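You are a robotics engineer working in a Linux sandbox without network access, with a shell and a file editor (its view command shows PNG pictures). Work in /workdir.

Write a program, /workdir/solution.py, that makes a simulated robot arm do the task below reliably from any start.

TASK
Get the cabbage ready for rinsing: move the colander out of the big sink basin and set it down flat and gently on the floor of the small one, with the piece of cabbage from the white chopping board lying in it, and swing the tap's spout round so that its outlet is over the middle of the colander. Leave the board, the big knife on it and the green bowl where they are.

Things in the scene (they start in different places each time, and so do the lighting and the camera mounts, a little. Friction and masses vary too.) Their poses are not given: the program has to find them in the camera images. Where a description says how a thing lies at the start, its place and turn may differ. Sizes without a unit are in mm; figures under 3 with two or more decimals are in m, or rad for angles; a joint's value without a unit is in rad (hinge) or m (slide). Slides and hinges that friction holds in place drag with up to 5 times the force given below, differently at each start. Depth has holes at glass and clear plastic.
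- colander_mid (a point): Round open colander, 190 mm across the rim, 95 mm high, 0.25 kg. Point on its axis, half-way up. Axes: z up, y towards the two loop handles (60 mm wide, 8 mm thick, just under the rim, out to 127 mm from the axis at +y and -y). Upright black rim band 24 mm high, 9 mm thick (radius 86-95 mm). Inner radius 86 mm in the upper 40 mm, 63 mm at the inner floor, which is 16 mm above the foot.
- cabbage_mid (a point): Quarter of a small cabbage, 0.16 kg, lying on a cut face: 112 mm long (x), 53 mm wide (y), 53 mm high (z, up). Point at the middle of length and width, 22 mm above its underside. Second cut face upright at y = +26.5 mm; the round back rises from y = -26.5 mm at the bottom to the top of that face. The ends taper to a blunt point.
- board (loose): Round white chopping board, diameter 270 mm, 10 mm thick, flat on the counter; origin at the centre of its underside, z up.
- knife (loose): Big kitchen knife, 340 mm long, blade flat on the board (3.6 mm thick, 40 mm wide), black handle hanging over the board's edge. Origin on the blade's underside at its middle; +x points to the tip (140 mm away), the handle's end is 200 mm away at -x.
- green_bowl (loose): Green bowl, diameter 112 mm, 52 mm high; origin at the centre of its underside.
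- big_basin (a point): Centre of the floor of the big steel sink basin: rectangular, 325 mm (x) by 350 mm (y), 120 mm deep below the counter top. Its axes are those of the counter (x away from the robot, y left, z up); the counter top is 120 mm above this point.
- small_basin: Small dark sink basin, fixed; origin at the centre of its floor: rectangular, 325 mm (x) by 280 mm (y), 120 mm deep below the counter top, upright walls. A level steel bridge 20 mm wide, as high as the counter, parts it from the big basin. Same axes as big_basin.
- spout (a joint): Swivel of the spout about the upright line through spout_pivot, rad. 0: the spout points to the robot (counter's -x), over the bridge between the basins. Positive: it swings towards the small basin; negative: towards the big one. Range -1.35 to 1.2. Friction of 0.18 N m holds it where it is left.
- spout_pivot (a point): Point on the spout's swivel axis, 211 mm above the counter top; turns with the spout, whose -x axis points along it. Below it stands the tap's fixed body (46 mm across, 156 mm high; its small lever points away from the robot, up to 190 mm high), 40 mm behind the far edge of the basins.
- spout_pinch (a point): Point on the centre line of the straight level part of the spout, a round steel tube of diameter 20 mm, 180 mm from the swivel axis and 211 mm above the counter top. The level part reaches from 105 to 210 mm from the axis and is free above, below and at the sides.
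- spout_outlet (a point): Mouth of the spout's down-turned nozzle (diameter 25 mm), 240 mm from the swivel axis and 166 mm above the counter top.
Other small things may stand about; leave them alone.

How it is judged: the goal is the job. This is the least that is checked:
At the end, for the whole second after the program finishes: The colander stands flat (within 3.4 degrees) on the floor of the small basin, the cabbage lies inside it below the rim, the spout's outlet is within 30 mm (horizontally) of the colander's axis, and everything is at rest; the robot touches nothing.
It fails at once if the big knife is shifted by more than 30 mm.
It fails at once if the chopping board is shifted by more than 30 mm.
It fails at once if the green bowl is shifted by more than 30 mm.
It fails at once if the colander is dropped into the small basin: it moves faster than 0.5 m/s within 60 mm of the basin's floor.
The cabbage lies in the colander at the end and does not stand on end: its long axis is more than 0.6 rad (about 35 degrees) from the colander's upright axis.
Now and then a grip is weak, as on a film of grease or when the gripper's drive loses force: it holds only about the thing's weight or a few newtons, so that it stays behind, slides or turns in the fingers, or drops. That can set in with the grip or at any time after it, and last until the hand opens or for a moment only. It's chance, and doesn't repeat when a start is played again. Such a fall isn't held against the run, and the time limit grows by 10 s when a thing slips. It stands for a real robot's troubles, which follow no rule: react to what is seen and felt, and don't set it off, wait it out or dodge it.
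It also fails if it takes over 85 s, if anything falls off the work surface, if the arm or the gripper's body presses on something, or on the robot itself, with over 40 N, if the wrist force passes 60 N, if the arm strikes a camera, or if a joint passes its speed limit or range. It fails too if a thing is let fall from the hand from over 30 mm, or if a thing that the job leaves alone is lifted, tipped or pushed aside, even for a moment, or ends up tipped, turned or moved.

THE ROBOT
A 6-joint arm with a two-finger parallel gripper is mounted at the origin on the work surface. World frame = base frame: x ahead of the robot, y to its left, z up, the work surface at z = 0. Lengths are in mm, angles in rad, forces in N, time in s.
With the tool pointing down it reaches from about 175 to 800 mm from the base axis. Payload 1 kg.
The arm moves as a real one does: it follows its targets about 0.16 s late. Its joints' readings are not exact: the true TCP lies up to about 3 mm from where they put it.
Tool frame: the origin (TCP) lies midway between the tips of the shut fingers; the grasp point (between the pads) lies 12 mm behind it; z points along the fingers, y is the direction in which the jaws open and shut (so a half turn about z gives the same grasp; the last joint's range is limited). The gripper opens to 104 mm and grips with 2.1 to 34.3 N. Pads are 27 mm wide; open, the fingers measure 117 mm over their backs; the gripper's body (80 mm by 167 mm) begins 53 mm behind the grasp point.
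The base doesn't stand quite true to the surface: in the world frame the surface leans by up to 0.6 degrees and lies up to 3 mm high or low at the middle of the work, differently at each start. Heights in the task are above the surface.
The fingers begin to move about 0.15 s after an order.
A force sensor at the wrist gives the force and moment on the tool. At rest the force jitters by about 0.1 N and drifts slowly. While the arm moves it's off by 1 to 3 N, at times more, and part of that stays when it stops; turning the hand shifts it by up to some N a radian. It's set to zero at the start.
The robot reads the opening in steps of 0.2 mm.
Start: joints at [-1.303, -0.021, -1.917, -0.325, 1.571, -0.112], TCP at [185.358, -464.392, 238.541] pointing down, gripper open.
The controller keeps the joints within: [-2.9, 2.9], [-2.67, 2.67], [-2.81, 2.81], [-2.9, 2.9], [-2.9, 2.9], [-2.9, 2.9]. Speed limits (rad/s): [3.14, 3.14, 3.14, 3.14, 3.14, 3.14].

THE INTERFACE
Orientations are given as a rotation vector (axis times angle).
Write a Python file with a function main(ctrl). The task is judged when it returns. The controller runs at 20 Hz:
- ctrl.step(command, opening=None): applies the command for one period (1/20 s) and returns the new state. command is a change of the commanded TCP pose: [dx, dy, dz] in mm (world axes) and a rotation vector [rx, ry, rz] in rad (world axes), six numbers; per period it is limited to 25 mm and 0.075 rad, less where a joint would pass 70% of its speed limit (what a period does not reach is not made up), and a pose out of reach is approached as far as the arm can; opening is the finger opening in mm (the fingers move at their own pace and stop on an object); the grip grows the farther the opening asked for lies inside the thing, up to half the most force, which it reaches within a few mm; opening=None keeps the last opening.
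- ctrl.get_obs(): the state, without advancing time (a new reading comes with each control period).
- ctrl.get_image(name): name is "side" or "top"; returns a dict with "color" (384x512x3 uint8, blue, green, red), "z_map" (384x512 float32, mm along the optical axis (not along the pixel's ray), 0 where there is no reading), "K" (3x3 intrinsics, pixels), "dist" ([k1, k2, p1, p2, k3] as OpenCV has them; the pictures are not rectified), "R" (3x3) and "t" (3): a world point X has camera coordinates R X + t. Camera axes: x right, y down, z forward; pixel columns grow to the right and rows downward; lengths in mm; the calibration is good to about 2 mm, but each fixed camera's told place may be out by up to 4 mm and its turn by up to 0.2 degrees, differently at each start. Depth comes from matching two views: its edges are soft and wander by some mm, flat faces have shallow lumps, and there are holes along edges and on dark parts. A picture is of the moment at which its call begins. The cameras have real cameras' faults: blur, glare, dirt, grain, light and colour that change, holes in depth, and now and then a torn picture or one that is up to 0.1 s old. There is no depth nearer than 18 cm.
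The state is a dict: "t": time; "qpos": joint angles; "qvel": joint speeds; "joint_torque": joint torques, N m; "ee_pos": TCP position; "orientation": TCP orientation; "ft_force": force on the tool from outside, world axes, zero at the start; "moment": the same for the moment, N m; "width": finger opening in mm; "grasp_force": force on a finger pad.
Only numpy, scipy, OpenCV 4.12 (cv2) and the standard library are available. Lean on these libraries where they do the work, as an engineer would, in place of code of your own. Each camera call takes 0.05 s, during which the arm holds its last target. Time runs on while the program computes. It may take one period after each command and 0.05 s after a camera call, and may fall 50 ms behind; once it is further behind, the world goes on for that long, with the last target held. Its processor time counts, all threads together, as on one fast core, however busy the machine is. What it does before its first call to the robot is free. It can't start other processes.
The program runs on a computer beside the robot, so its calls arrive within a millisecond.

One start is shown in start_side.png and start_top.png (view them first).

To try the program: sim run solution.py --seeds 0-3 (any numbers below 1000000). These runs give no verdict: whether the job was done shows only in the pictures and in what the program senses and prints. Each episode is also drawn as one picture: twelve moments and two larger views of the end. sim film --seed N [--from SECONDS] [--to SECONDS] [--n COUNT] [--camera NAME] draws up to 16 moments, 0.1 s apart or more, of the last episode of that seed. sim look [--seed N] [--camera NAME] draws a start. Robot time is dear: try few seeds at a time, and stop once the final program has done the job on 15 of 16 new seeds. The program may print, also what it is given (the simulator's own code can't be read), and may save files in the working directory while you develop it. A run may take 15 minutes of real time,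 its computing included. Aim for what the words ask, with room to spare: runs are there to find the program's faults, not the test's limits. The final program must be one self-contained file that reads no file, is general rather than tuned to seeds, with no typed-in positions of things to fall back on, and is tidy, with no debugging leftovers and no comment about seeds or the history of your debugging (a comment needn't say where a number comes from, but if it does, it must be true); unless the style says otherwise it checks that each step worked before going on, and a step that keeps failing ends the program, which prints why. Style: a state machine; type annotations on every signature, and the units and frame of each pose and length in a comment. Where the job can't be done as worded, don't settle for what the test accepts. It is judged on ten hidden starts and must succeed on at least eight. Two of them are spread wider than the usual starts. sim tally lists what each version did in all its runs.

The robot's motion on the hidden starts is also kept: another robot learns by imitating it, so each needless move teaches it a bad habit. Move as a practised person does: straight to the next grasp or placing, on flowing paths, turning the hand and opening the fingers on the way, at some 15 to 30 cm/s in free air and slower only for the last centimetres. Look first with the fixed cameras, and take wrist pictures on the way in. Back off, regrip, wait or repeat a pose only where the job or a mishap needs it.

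View /workdir/start_side.png

View /workdir/start_top.png

```bash
cd /workdir; ls -la; sim --help; sim run --help; nproc; python3 -V
```

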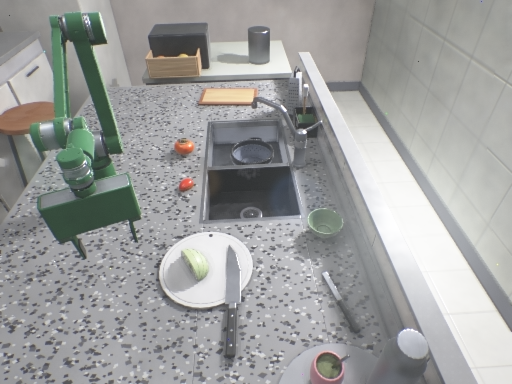

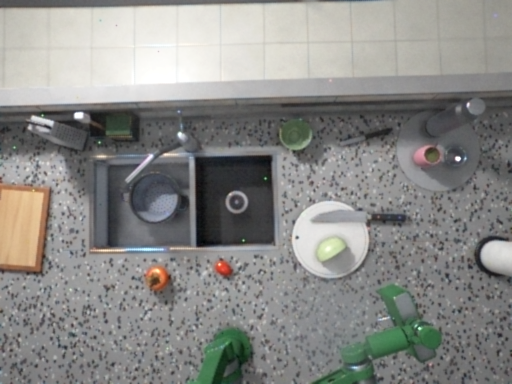

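```text
total 564
drwxr-xr-x  3 agent agent   4096 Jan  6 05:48 .
drwxr-xr-x 23 root  root    4096 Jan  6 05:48 ..
drwxr-xr-x  2 agent agent   4096 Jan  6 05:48 pics
-rw-r--r--  1 agent agent 280875 Jan  1  1970 start_side.png
-rw-r--r--  1 agent agent 279123 Jan  1  1970 start_top.png
usage: sim [-h] {run,look,film,tally} ...

positional arguments:
  {run,look,film,tally}

options:
  -h, --help            show this help message and exit
usage: sim run [-h] [--seeds SEEDS] [--film] program

positional arguments:
  program

options:
  -h, --help     show this help message and exit
  --seeds SEEDS
  --film
4
Python 3.13.15
```

```bash
cd /workdir; sim look --help; sim film --help; sim tally; ls pics; python3 -c "import cv2,scipy,numpy;print(cv2.__version__,scipy.__version__,numpy.__version__)"; python3 -c "import matplotlib"; 
mkdir -p data
cat > cap.py <<'E'
import numpy as np, pickle, time, os
def main(ctrl):
    o=ctrl.get_obs()
    d={'obs':o,'top':[],'side':[]}
    for i in range(3):
        for n in ('top','side'):
            d[n].append(ctrl.get_image(n))
    k=len(os.listdir('data'))
    pickle.dump(d,open(f'data/s{k}_{os.getpid()}.pkl','wb'))
    print(k,os.getpid(),o)
    for n in ('top','side'):
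        print({k:v for k,v in d[n][0].items() if k not in('color','z_map')})
E
sim run cap.py --seeds 0; ls data pics
```

```text
usage: sim look [-h] [--seed SEED] [--camera CAMERA]

options:
  -h, --help       show this help message and exit
  --seed SEED
  --camera CAMERA
usage: sim film [-h] [--seed SEED] [--from START] [--to STOP] [--n N]
                [--camera CAMERA]

options:
  -h, --help       show this help message and exit
  --seed SEED
  --from START
  --to STOP
  --n N
  --camera CAMERA
no runs yet
4.12.0 1.16.1 2.3.5
seed 0: ran (1.6 s)
  peaks (forces smoothed over 0.04 s; joint_speed as a share of its limit): {'wrist_N': 0.01, 'joint_speed': 0.0}
  printed:
    0 885 {'t': 0.0, 'qpos': array([-1.30071493, -0.02056202, -1.92027609, -0.32020875,  1.57070006,
           -0.11184747]), 'qvel': array([ 0.00150231, -0.00126646, -0.00282741, -0.00122499, -0.00242208,
           -0.00014049]), 'joint_torque': array([-1.32414608e-02, -1.04952396e+01,  9.12155604e+00, -1.82387563e+00,
           -8.81287076e-04,  3.78605463e-03]), 'ee_pos': array([ 185.7064249 , -461.8428079 ,  235.82605258]), 'orientation': array([-2.59806583,  1.75628182,  0.01048701]), 'ft_force': array([0., 0., 0.]), 'moment': array([-3.74850963e-05, -5.27427280e-04,  3.19046247e-04]), 'grasp_force': 0.0, 'width': 103.77499999999999}
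    {'K': array([[351.81866667,   0.        , 255.5       ],
           [  0.        , 351.81866667, 191.5       ],
           [  0.        ,   0.        ,   1.        ]]), 'dist': array([-0.05,  0.06,  0.  ,  0.  ,  0.  ]), 'R': array([[-0.00593127, -0.99997707, -0.00326752],
           [-0.99712345,  0.00616119, -0.07554377],
           [ 0.07556217,  0.00281005, -0.99713713]]), 't': array([-111.60089765,  531.88813439, 1184.04700169])}
    {'K': array([[347.904,   0.   , 258.196],
           [  0.   , 347.456, 191.476],
           [  0.   ,   0.   ,   1.   ]]), 'dist': array([-5.412e-02,  6.110e-02, -9.800e-04, -9.000e-05, -2.060e-02]), 'R': array([[ 0.99961031, -0.02682632,  0.00771815],
           [-0.01103541, -0.63373789, -0.77346914],
           [ 0.02564061,  0.77308255, -0.63378697]]), 't': array([-5.32796007e+02, -1.15720426e+00,  1.26495483e+03])}
1 run
data:
s0_885.pkl

pics:
Traceback (most recent call last):
  File "<string>", line 1, in <module>
    import matplotlib
ModuleNotFoundError: No module named 'matplotlib'
```

```bash
cd /workdir; rm data/*; cat > cap.py <<'E'
import numpy as np, pickle, time, os
def main(ctrl):
    o=ctrl.get_obs()
    d={'obs':o,'top':[],'side':[]}
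    for i in range(3):
        for n in ('top','side'):
            d[n].append(ctrl.get_image(n))
    k=int(abs(d['top'][0]['t'][0]*1000))
    pickle.dump(d,open(f'data/s{k}.pkl','wb'))
    print(k)
E
sim run cap.py --seeds 0-11 > cap.log; grep -E "^seed|^    [0-9]" cap.log | paste - - | while read a s b c d k; do s=${s%:}; mv data/s$k.pkl data/seed$s.pkl; done; ls data pics . 
cat > mont.py <<'E'
import pickle,cv2,numpy as np
for n,(sl) in (('top',(slice(70,330),slice(30,450))),('side',(slice(70,380),slice(110,400)))):
    ims=[pickle.load(open(f'data/seed{s}.pkl','rb'))[n][0]['color'][sl] for s in range(12)]
    c=3 if n=='top' else 4
    cv2.imwrite(f'pics/m_{n}.png',cv2.resize(np.vstack([np.hstack(ims[i:i+c]) for i in range(0,12,c)]),None,fx=1.3,fy=1.3))
E
python3 mont.py
```

```text
.:
cap.log
cap.py
data
pics
start_side.png
start_top.png

data:
seed0.pkl
seed1.pkl
seed10.pkl
seed11.pkl
seed2.pkl
seed3.pkl
seed4.pkl
seed5.pkl
seed6.pkl
seed7.pkl
seed8.pkl
seed9.pkl

pics:
```

View /workdir/pics/m_top.png

View /workdir/pics/m_side.png

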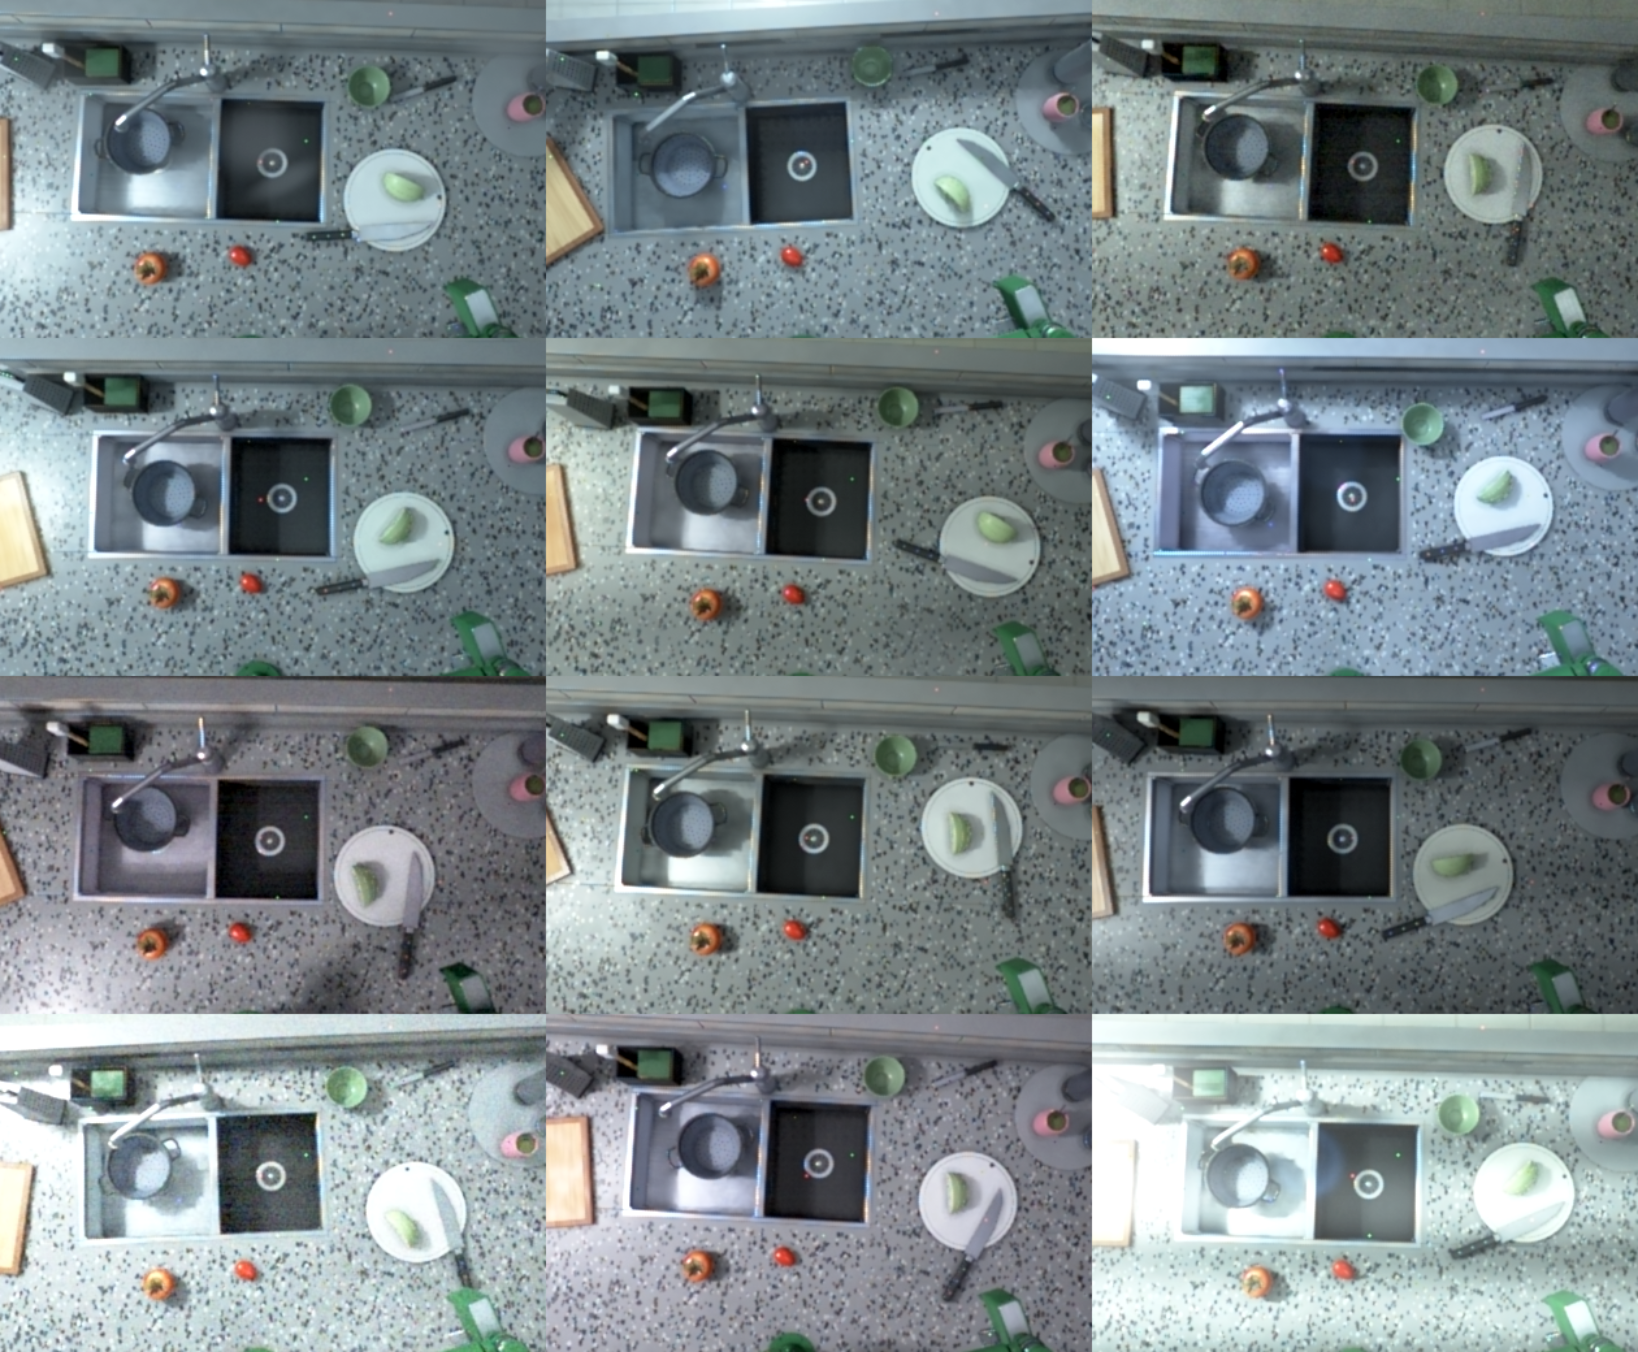

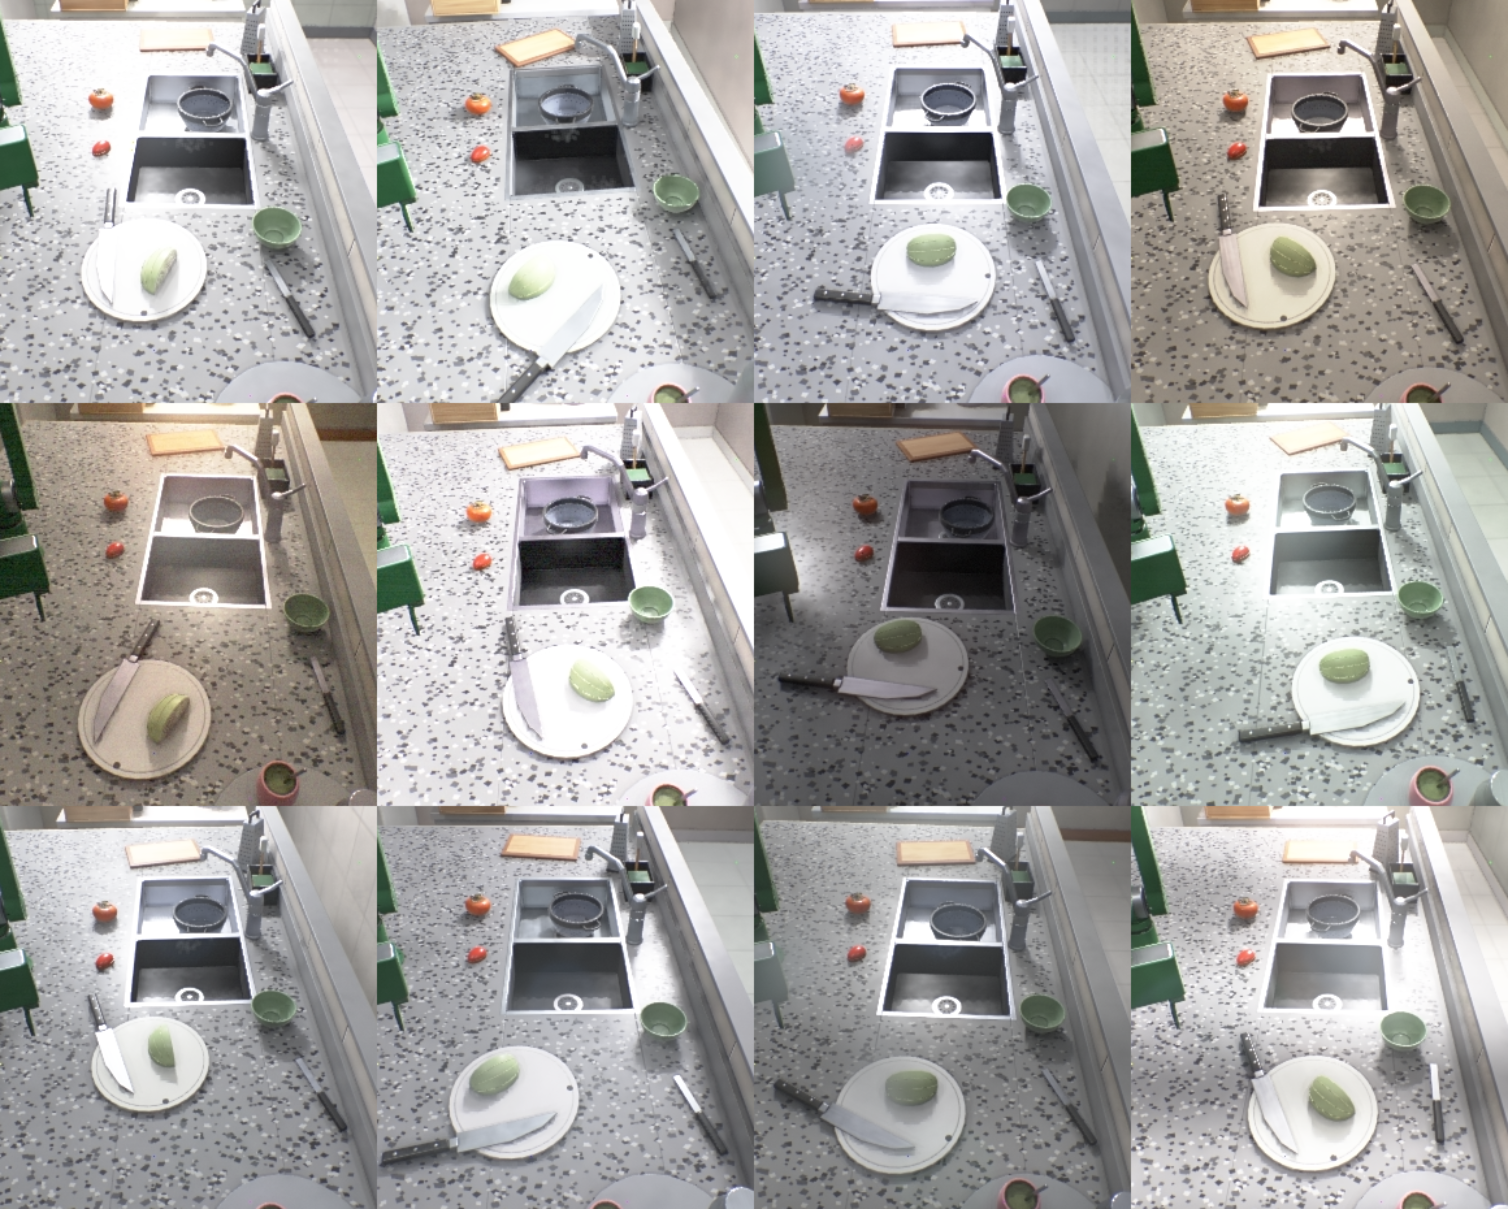

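```bash
cd /workdir; cat > util.py <<'E'
import pickle,cv2,numpy as np
def load(s): return pickle.load(open(f'data/seed{s}.pkl','rb'))
def cloud(im):
    v,u=np.mgrid[:384,:512]
    n=cv2.undistortPoints(np.stack([u,v],-1).reshape(-1,1,2).astype(np.float64),im['K'],im['dist']).reshape(384,512,2)
    z=im['z_map'].astype(float)
    P=(np.dstack([n*z[...,None],z])-im['t'])@im['R']
    P[z<=0]=np.nan
    return P
def cmap(z,lo,hi):
    c=cv2.applyColorMap((np.clip((np.nan_to_num(z)-lo)/(hi-lo),0,1)*255).astype(np.uint8),cv2.COLORMAP_TURBO); c[np.isnan(z)]=0; return c
E
cat > v.py <<'E'
from util import *
rows=[]
for s in (0,6,11):
    d=load(s); r=[]
    for n,sl in (('top',(slice(90,290),slice(70,400))),('side',(slice(85,285+50),slice(140,360)))):
        im=d[n][0]; print(n,-im['R'].T@im['t'])
        c=cmap(cloud(im)[...,2],-130,230)[sl]
        r.append(cv2.resize(c,None,fx=500/c.shape[0],fy=500/c.shape[0],interpolation=0))
    rows.append(np.hstack(r))
cv2.imwrite('pics/a.png',np.vstack(rows))
d=load(0)
cv2.imwrite('pics/b.png',np.vstack([cv2.resize(d['top'][0]['color'][90:260,70:300],None,fx=5,fy=5,interpolation=cv2.INTER_CUBIC),cv2.resize(d['side'][0]['color'][80:240,140:370],None,fx=5,fy=5,interpolation=cv2.INTER_CUBIC)]))
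E
python3 v.py
```

View /workdir/pics/a.png

View /workdir/pics/b.png

```text
top [ 440.22703466 -118.20262821 1220.4734109 ]
side [ 500.1413985  -992.94082875  804.92902336]
top [ 470.74711421 -117.74005062 1235.58218538]
side [ 506.81867808 -991.18773299  819.85380958]
top [ 427.14687782 -104.94560427 1247.20211226]
side [ 502.75088808 -987.55987084  847.71773195]
```

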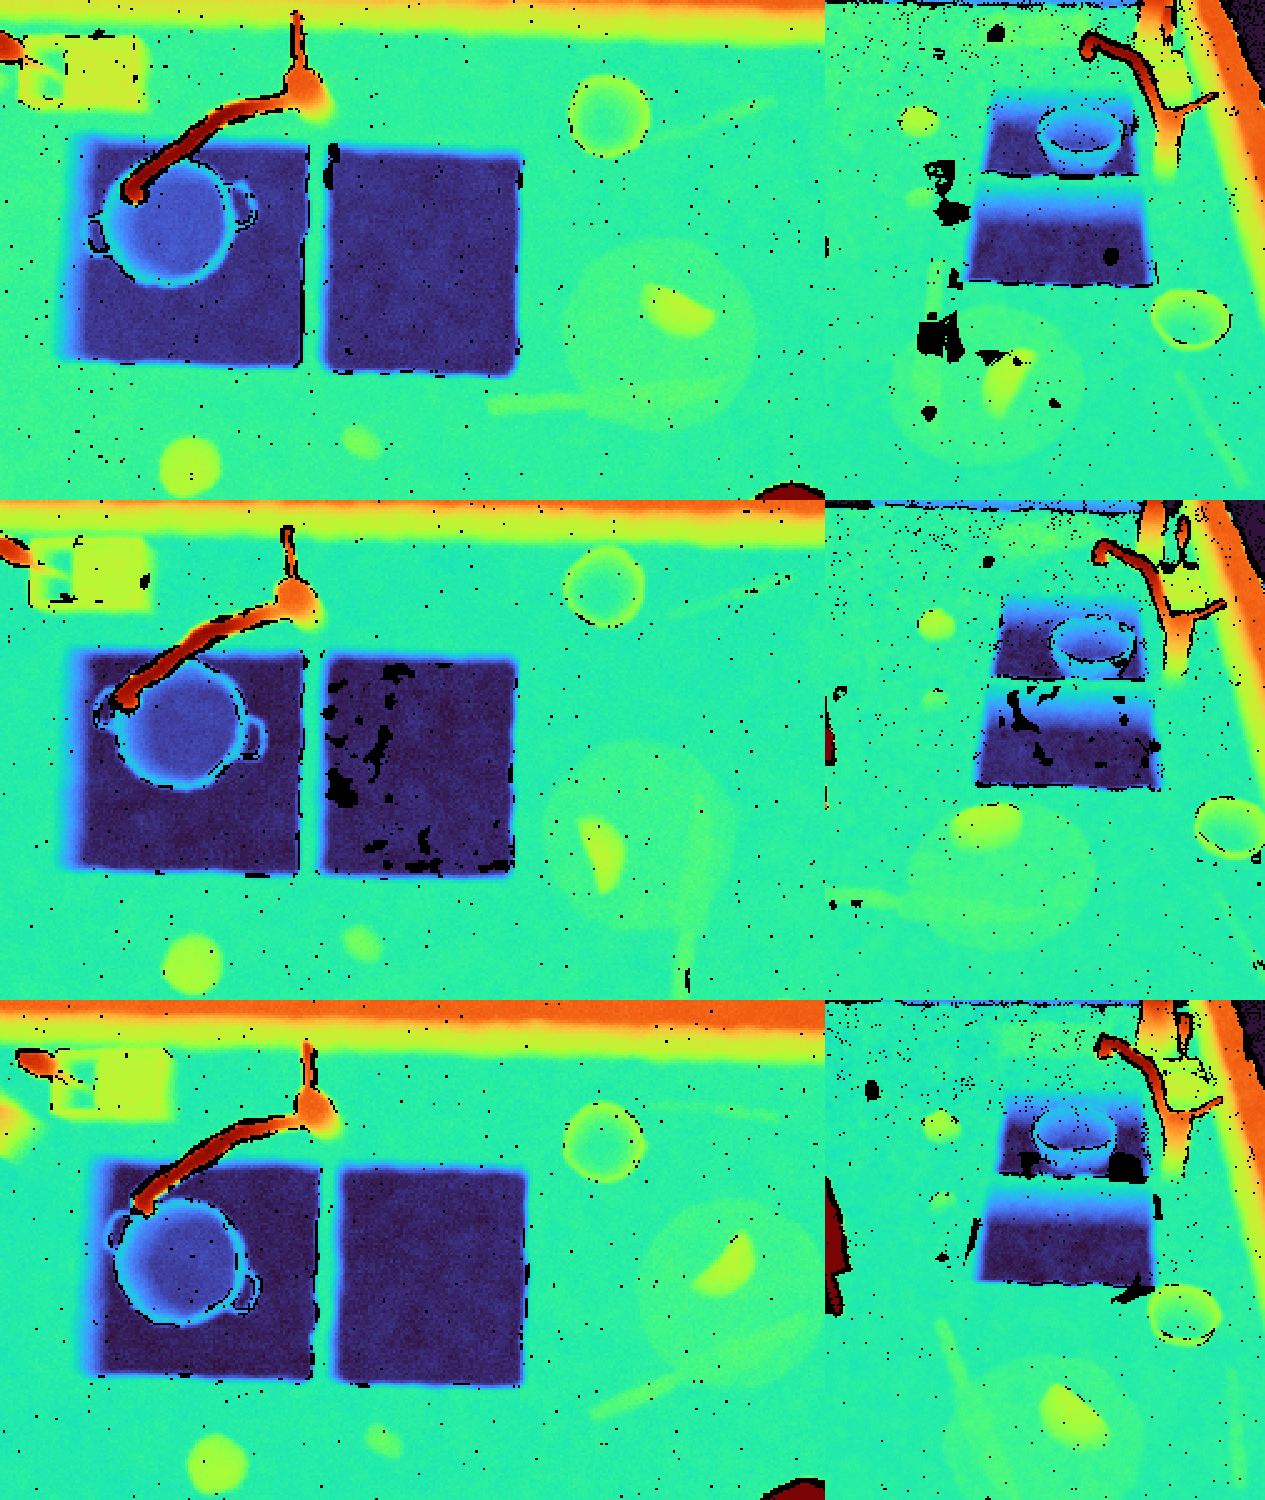

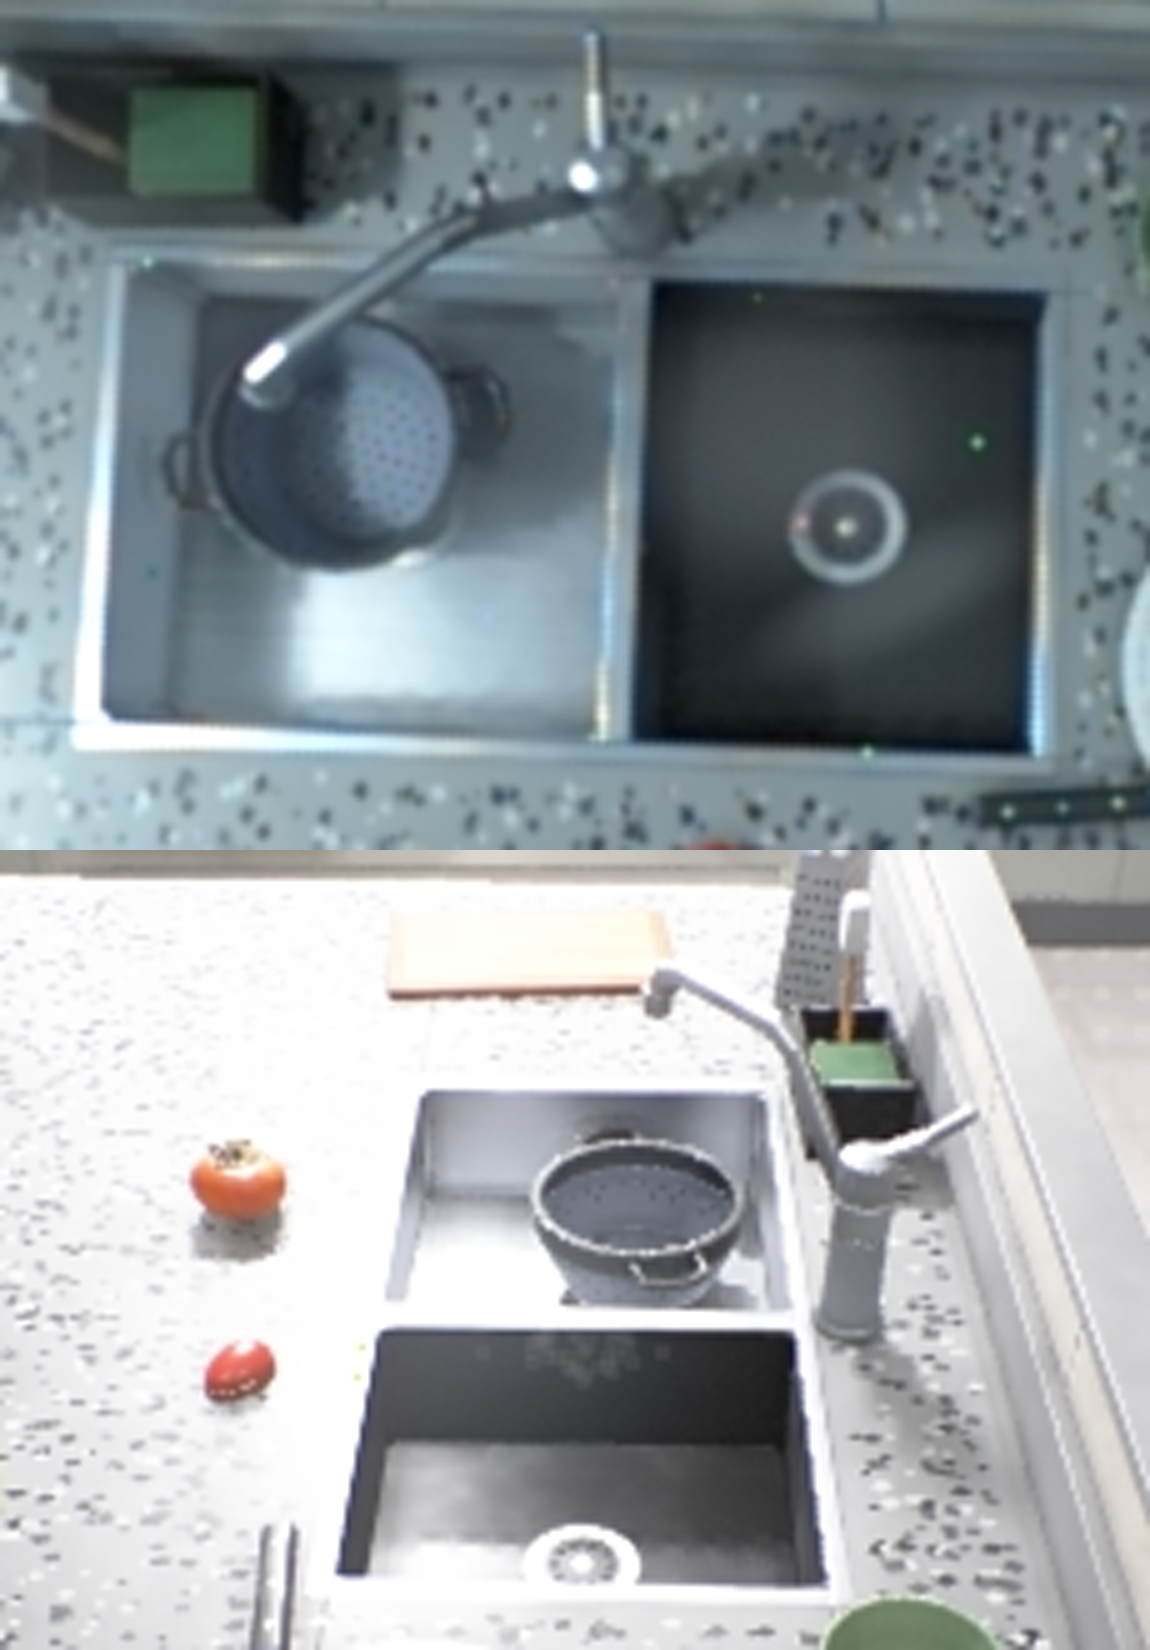

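```bash
cd /workdir; cat > v.py <<'E'
from util import *
from scipy.spatial.transform import Rotation as Ro
def plot(P,a,b,lim,sc=2,col=None):
    W=int((lim[1]-lim[0])*sc);H=int((lim[3]-lim[2])*sc)
    im=np.full((H,W,3),255,np.uint8)
    for g in range(-1000,1000,50):
        x=int((g-lim[0])*sc); y=int((lim[3]-g)*sc)
        cv2.line(im,(x,0),(x,H),(210,210,210));cv2.line(im,(0,y),(W,y),(210,210,210))
        cv2.putText(im,str(g),(x,H-3),0,.4,(0,0,0));cv2.putText(im,str(g),(0,y),0,.4,(0,0,0))
    for Q,c in P:
        for p in Q: cv2.circle(im,(int((p[a]-lim[0])*sc),int((lim[3]-p[b])*sc)),1,c,-1)
    return im
if __name__=='__main__':
  P=[]
  for s in range(4):
    d=load(s);o=d['obs'];R=Ro.from_rotvec(o['orientation']).as_matrix()
    for n,c in (('top',(0,0,255)),('side',(255,0,0))):
        Q=cloud(d[n][0]).reshape(-1,3);Q=Q[Q[:,2]>150];Q=(Q-o['ee_pos'])@R*[1,1,-1]
        P.append((Q[np.hypot(Q[:,0],Q[:,1])<220],c))
  cv2.imwrite('pics/a.png',np.hstack([plot(P,0,2,(-220,100,-20,400)),plot(P,1,2,(-150,150,-20,400))]))
  d=load(0);P=[]
  for n,c in (('top',(0,0,255)),('side',(255,0,0))):
        Q=cloud(d[n][0]).reshape(-1,3);Q=Q[(Q[:,0]>150)&(Q[:,0]<850)&(Q[:,1]>-600)&(Q[:,1]<550)]
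        P.append((Q[(Q[:,2]>20)|((Q[:,2]<-15)&(Q[:,2]>-60))],c))
  cv2.imwrite('pics/b.png',np.vstack([plot(P,1,0,(-600,550,150,850),1.3),plot(P,1,2,(-600,550,-130,260),1.3)]))
E
python3 v.py
```

View /workdir/pics/a.png

View /workdir/pics/b.png

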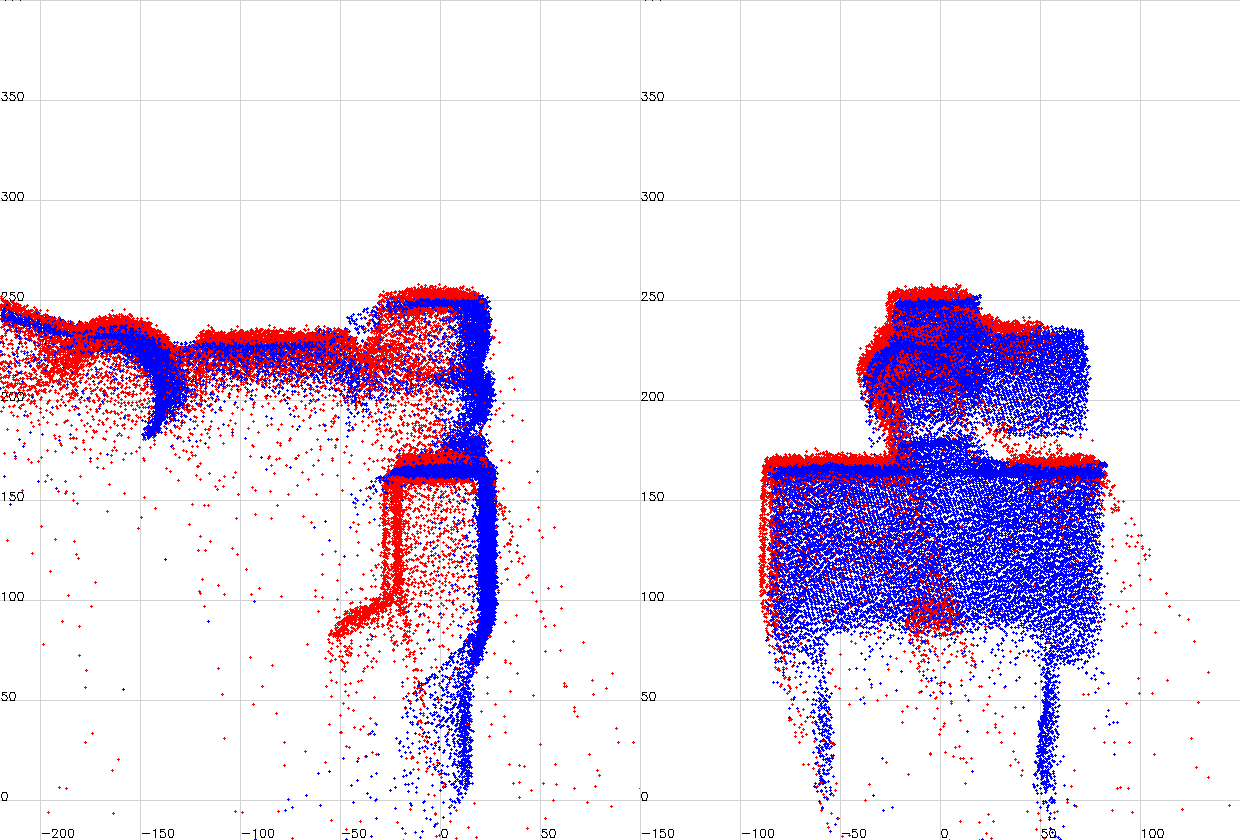

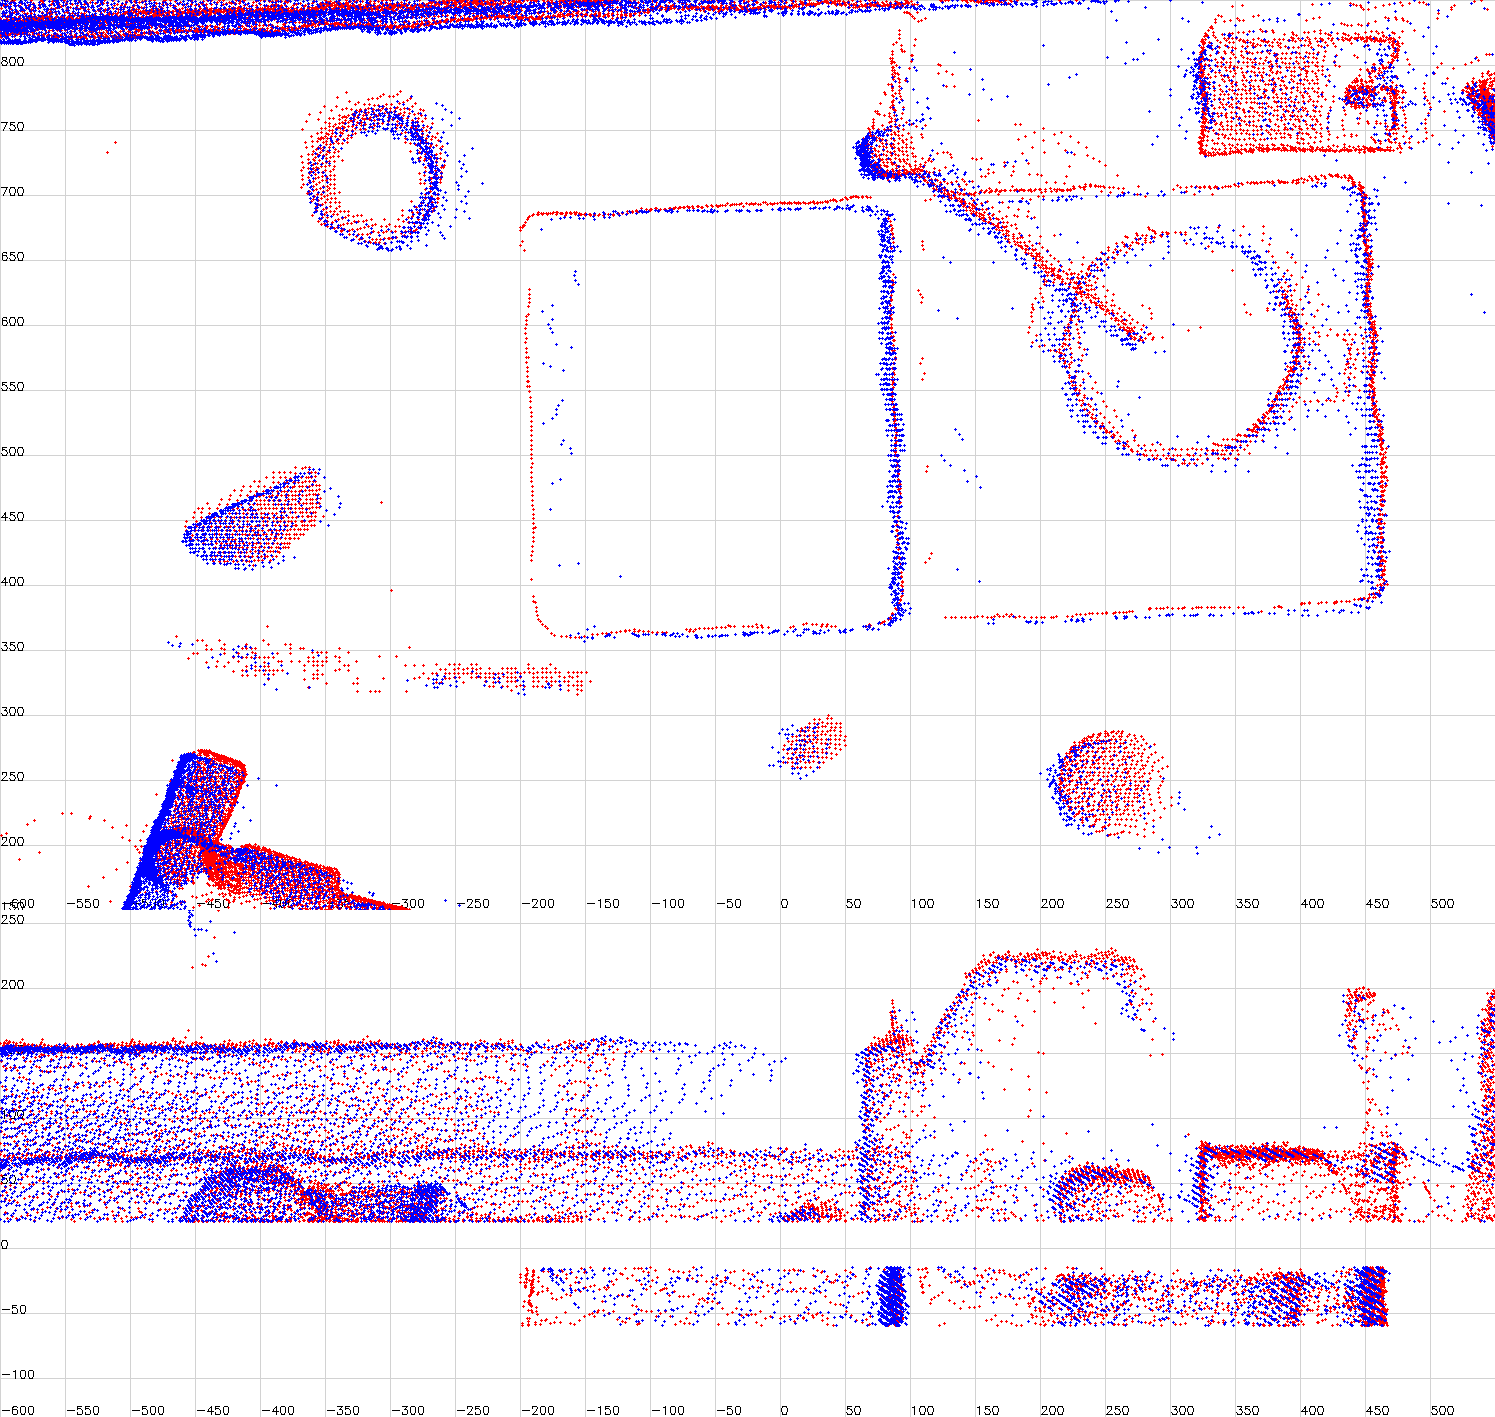

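```bash
cd /workdir; cat > v2.py <<'E'
from util import *
from scipy.spatial.transform import Rotation as Ro
np.set_printoptions(precision=1,suppress=True,linewidth=200)
for s in range(12):
    d=load(s);o=d['obs'];R=Ro.from_rotvec(o['orientation']).as_matrix();out=[]
    for n in ('top','side'):
      for k in (0,2):
        P=cloud(d[n][k]).reshape(-1,3);Q=P[(P[:,0]>150)&(P[:,0]<780)&(abs(P[:,1]+50)<600)&(abs(P[:,2])<20)]
        A=np.c_[(Q[:,0]-500)/1000,Q[:,1]/1000,np.ones(len(Q))];m=np.ones(len(Q),bool)
        for t in (8,5,4,3,3): c=np.linalg.lstsq(A[m],Q[m,2],rcond=None)[0];m=abs(A@c-Q[:,2])<t
        H=(P[P[:,2]>150]-o['ee_pos'])@R*[1,1,-1]
        top=H[(abs(H[:,0])<15)&(abs(H[:,1])>45)&(abs(H[:,1])<72)&(abs(H[:,2]-167)<12)]
        h=P[:,2]-(c[0]*(P[:,0]-500)/1000+c[1]*P[:,1]/1000+c[2])
        fl=h[(abs(P[:,0]-530)<100)&(abs(P[:,1]+0)<60)&(h<-105)]
        if k==0: out+=[c,np.array([np.median(top[:,2]),np.median(fl),(A@c-Q[:,2])[m].std()])]
        else: out+=[c[2:]]
    print(s,*out)
E
python3 v2.py
```

```text
0 [0.3 6.5 4.7] [ 168.  -120.1    1.6] [4.7] [-2.4  6.8  3.1] [ 167.5 -121.2    1.5] [3.]
1 [-9.   2.8 -6.7] [ 161.2 -120.9    1.6] [-6.9] [-9.2 -1.  -5.4] [ 163.7 -120.8    1.6] [-5.6]
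2 [5.4 6.7 2. ] [ 168.9 -119.9    1.6] [2.1] [ 6.7  7.3 -0.2] [ 165.6 -120.     1.6] [-0.2]
3 [10.1  0.  -0. ] [ 170.3 -121.4    1.6] [-0.1] [10.4 -1.1 -7.1] [ 164.3 -119.7    1.5] [-6.8]
4 [-7.5 -3.  -0.5] [ 165.  -120.1    1.6] [-0.5] [-7.3 -0.6  0.3] [ 165.1 -120.3    1.6] [0.7]
5 [-0.2  9.  -0.3] [ 166.3 -120.5    1.6] [-0.2] [1.5 9.4 2.3] [ 169.  -119.8    1.6] [2.2]
6 [-6.8 -1.7 -0.7] [ 166.8 -120.1    1.6] [-0.7] [-4.1  0.4  0.1] [ 165.8 -119.7    1.5] [0.]
7 [8.2 6.9 1.7] [ 167.3 -120.3    1.6] [1.8] [5.4 7.7 0.4] [ 166.8 -120.2    1.6] [0.3]
8 [-3.2 -0.5  2.7] [ 169.4 -118.7    1.6] [2.6] [-5.3 -3.3 -1.7] [ 167.3 -118.6    1.6] [-1.7]
9 [-6.  -3.7 -3.6] [ 165.8 -120.6    1.6] [-3.7] [-8.7 -1.3 -0.3] [ 166.4 -119.4    1.6] [-0.2]
10 [-7.8  5.9  4. ] [ 168.2 -120.6    1.6] [4.] [-8.7  6.   3.6] [ 168.3 -119.3    1.6] [3.5]
11 [ 1.8 -4.7 -0.6] [ 170.  -120.3    1.6] [-0.5] [ 3.6 -2.9 -1.3] [ 169.1 -120.1    1.6] [-1.2]
```

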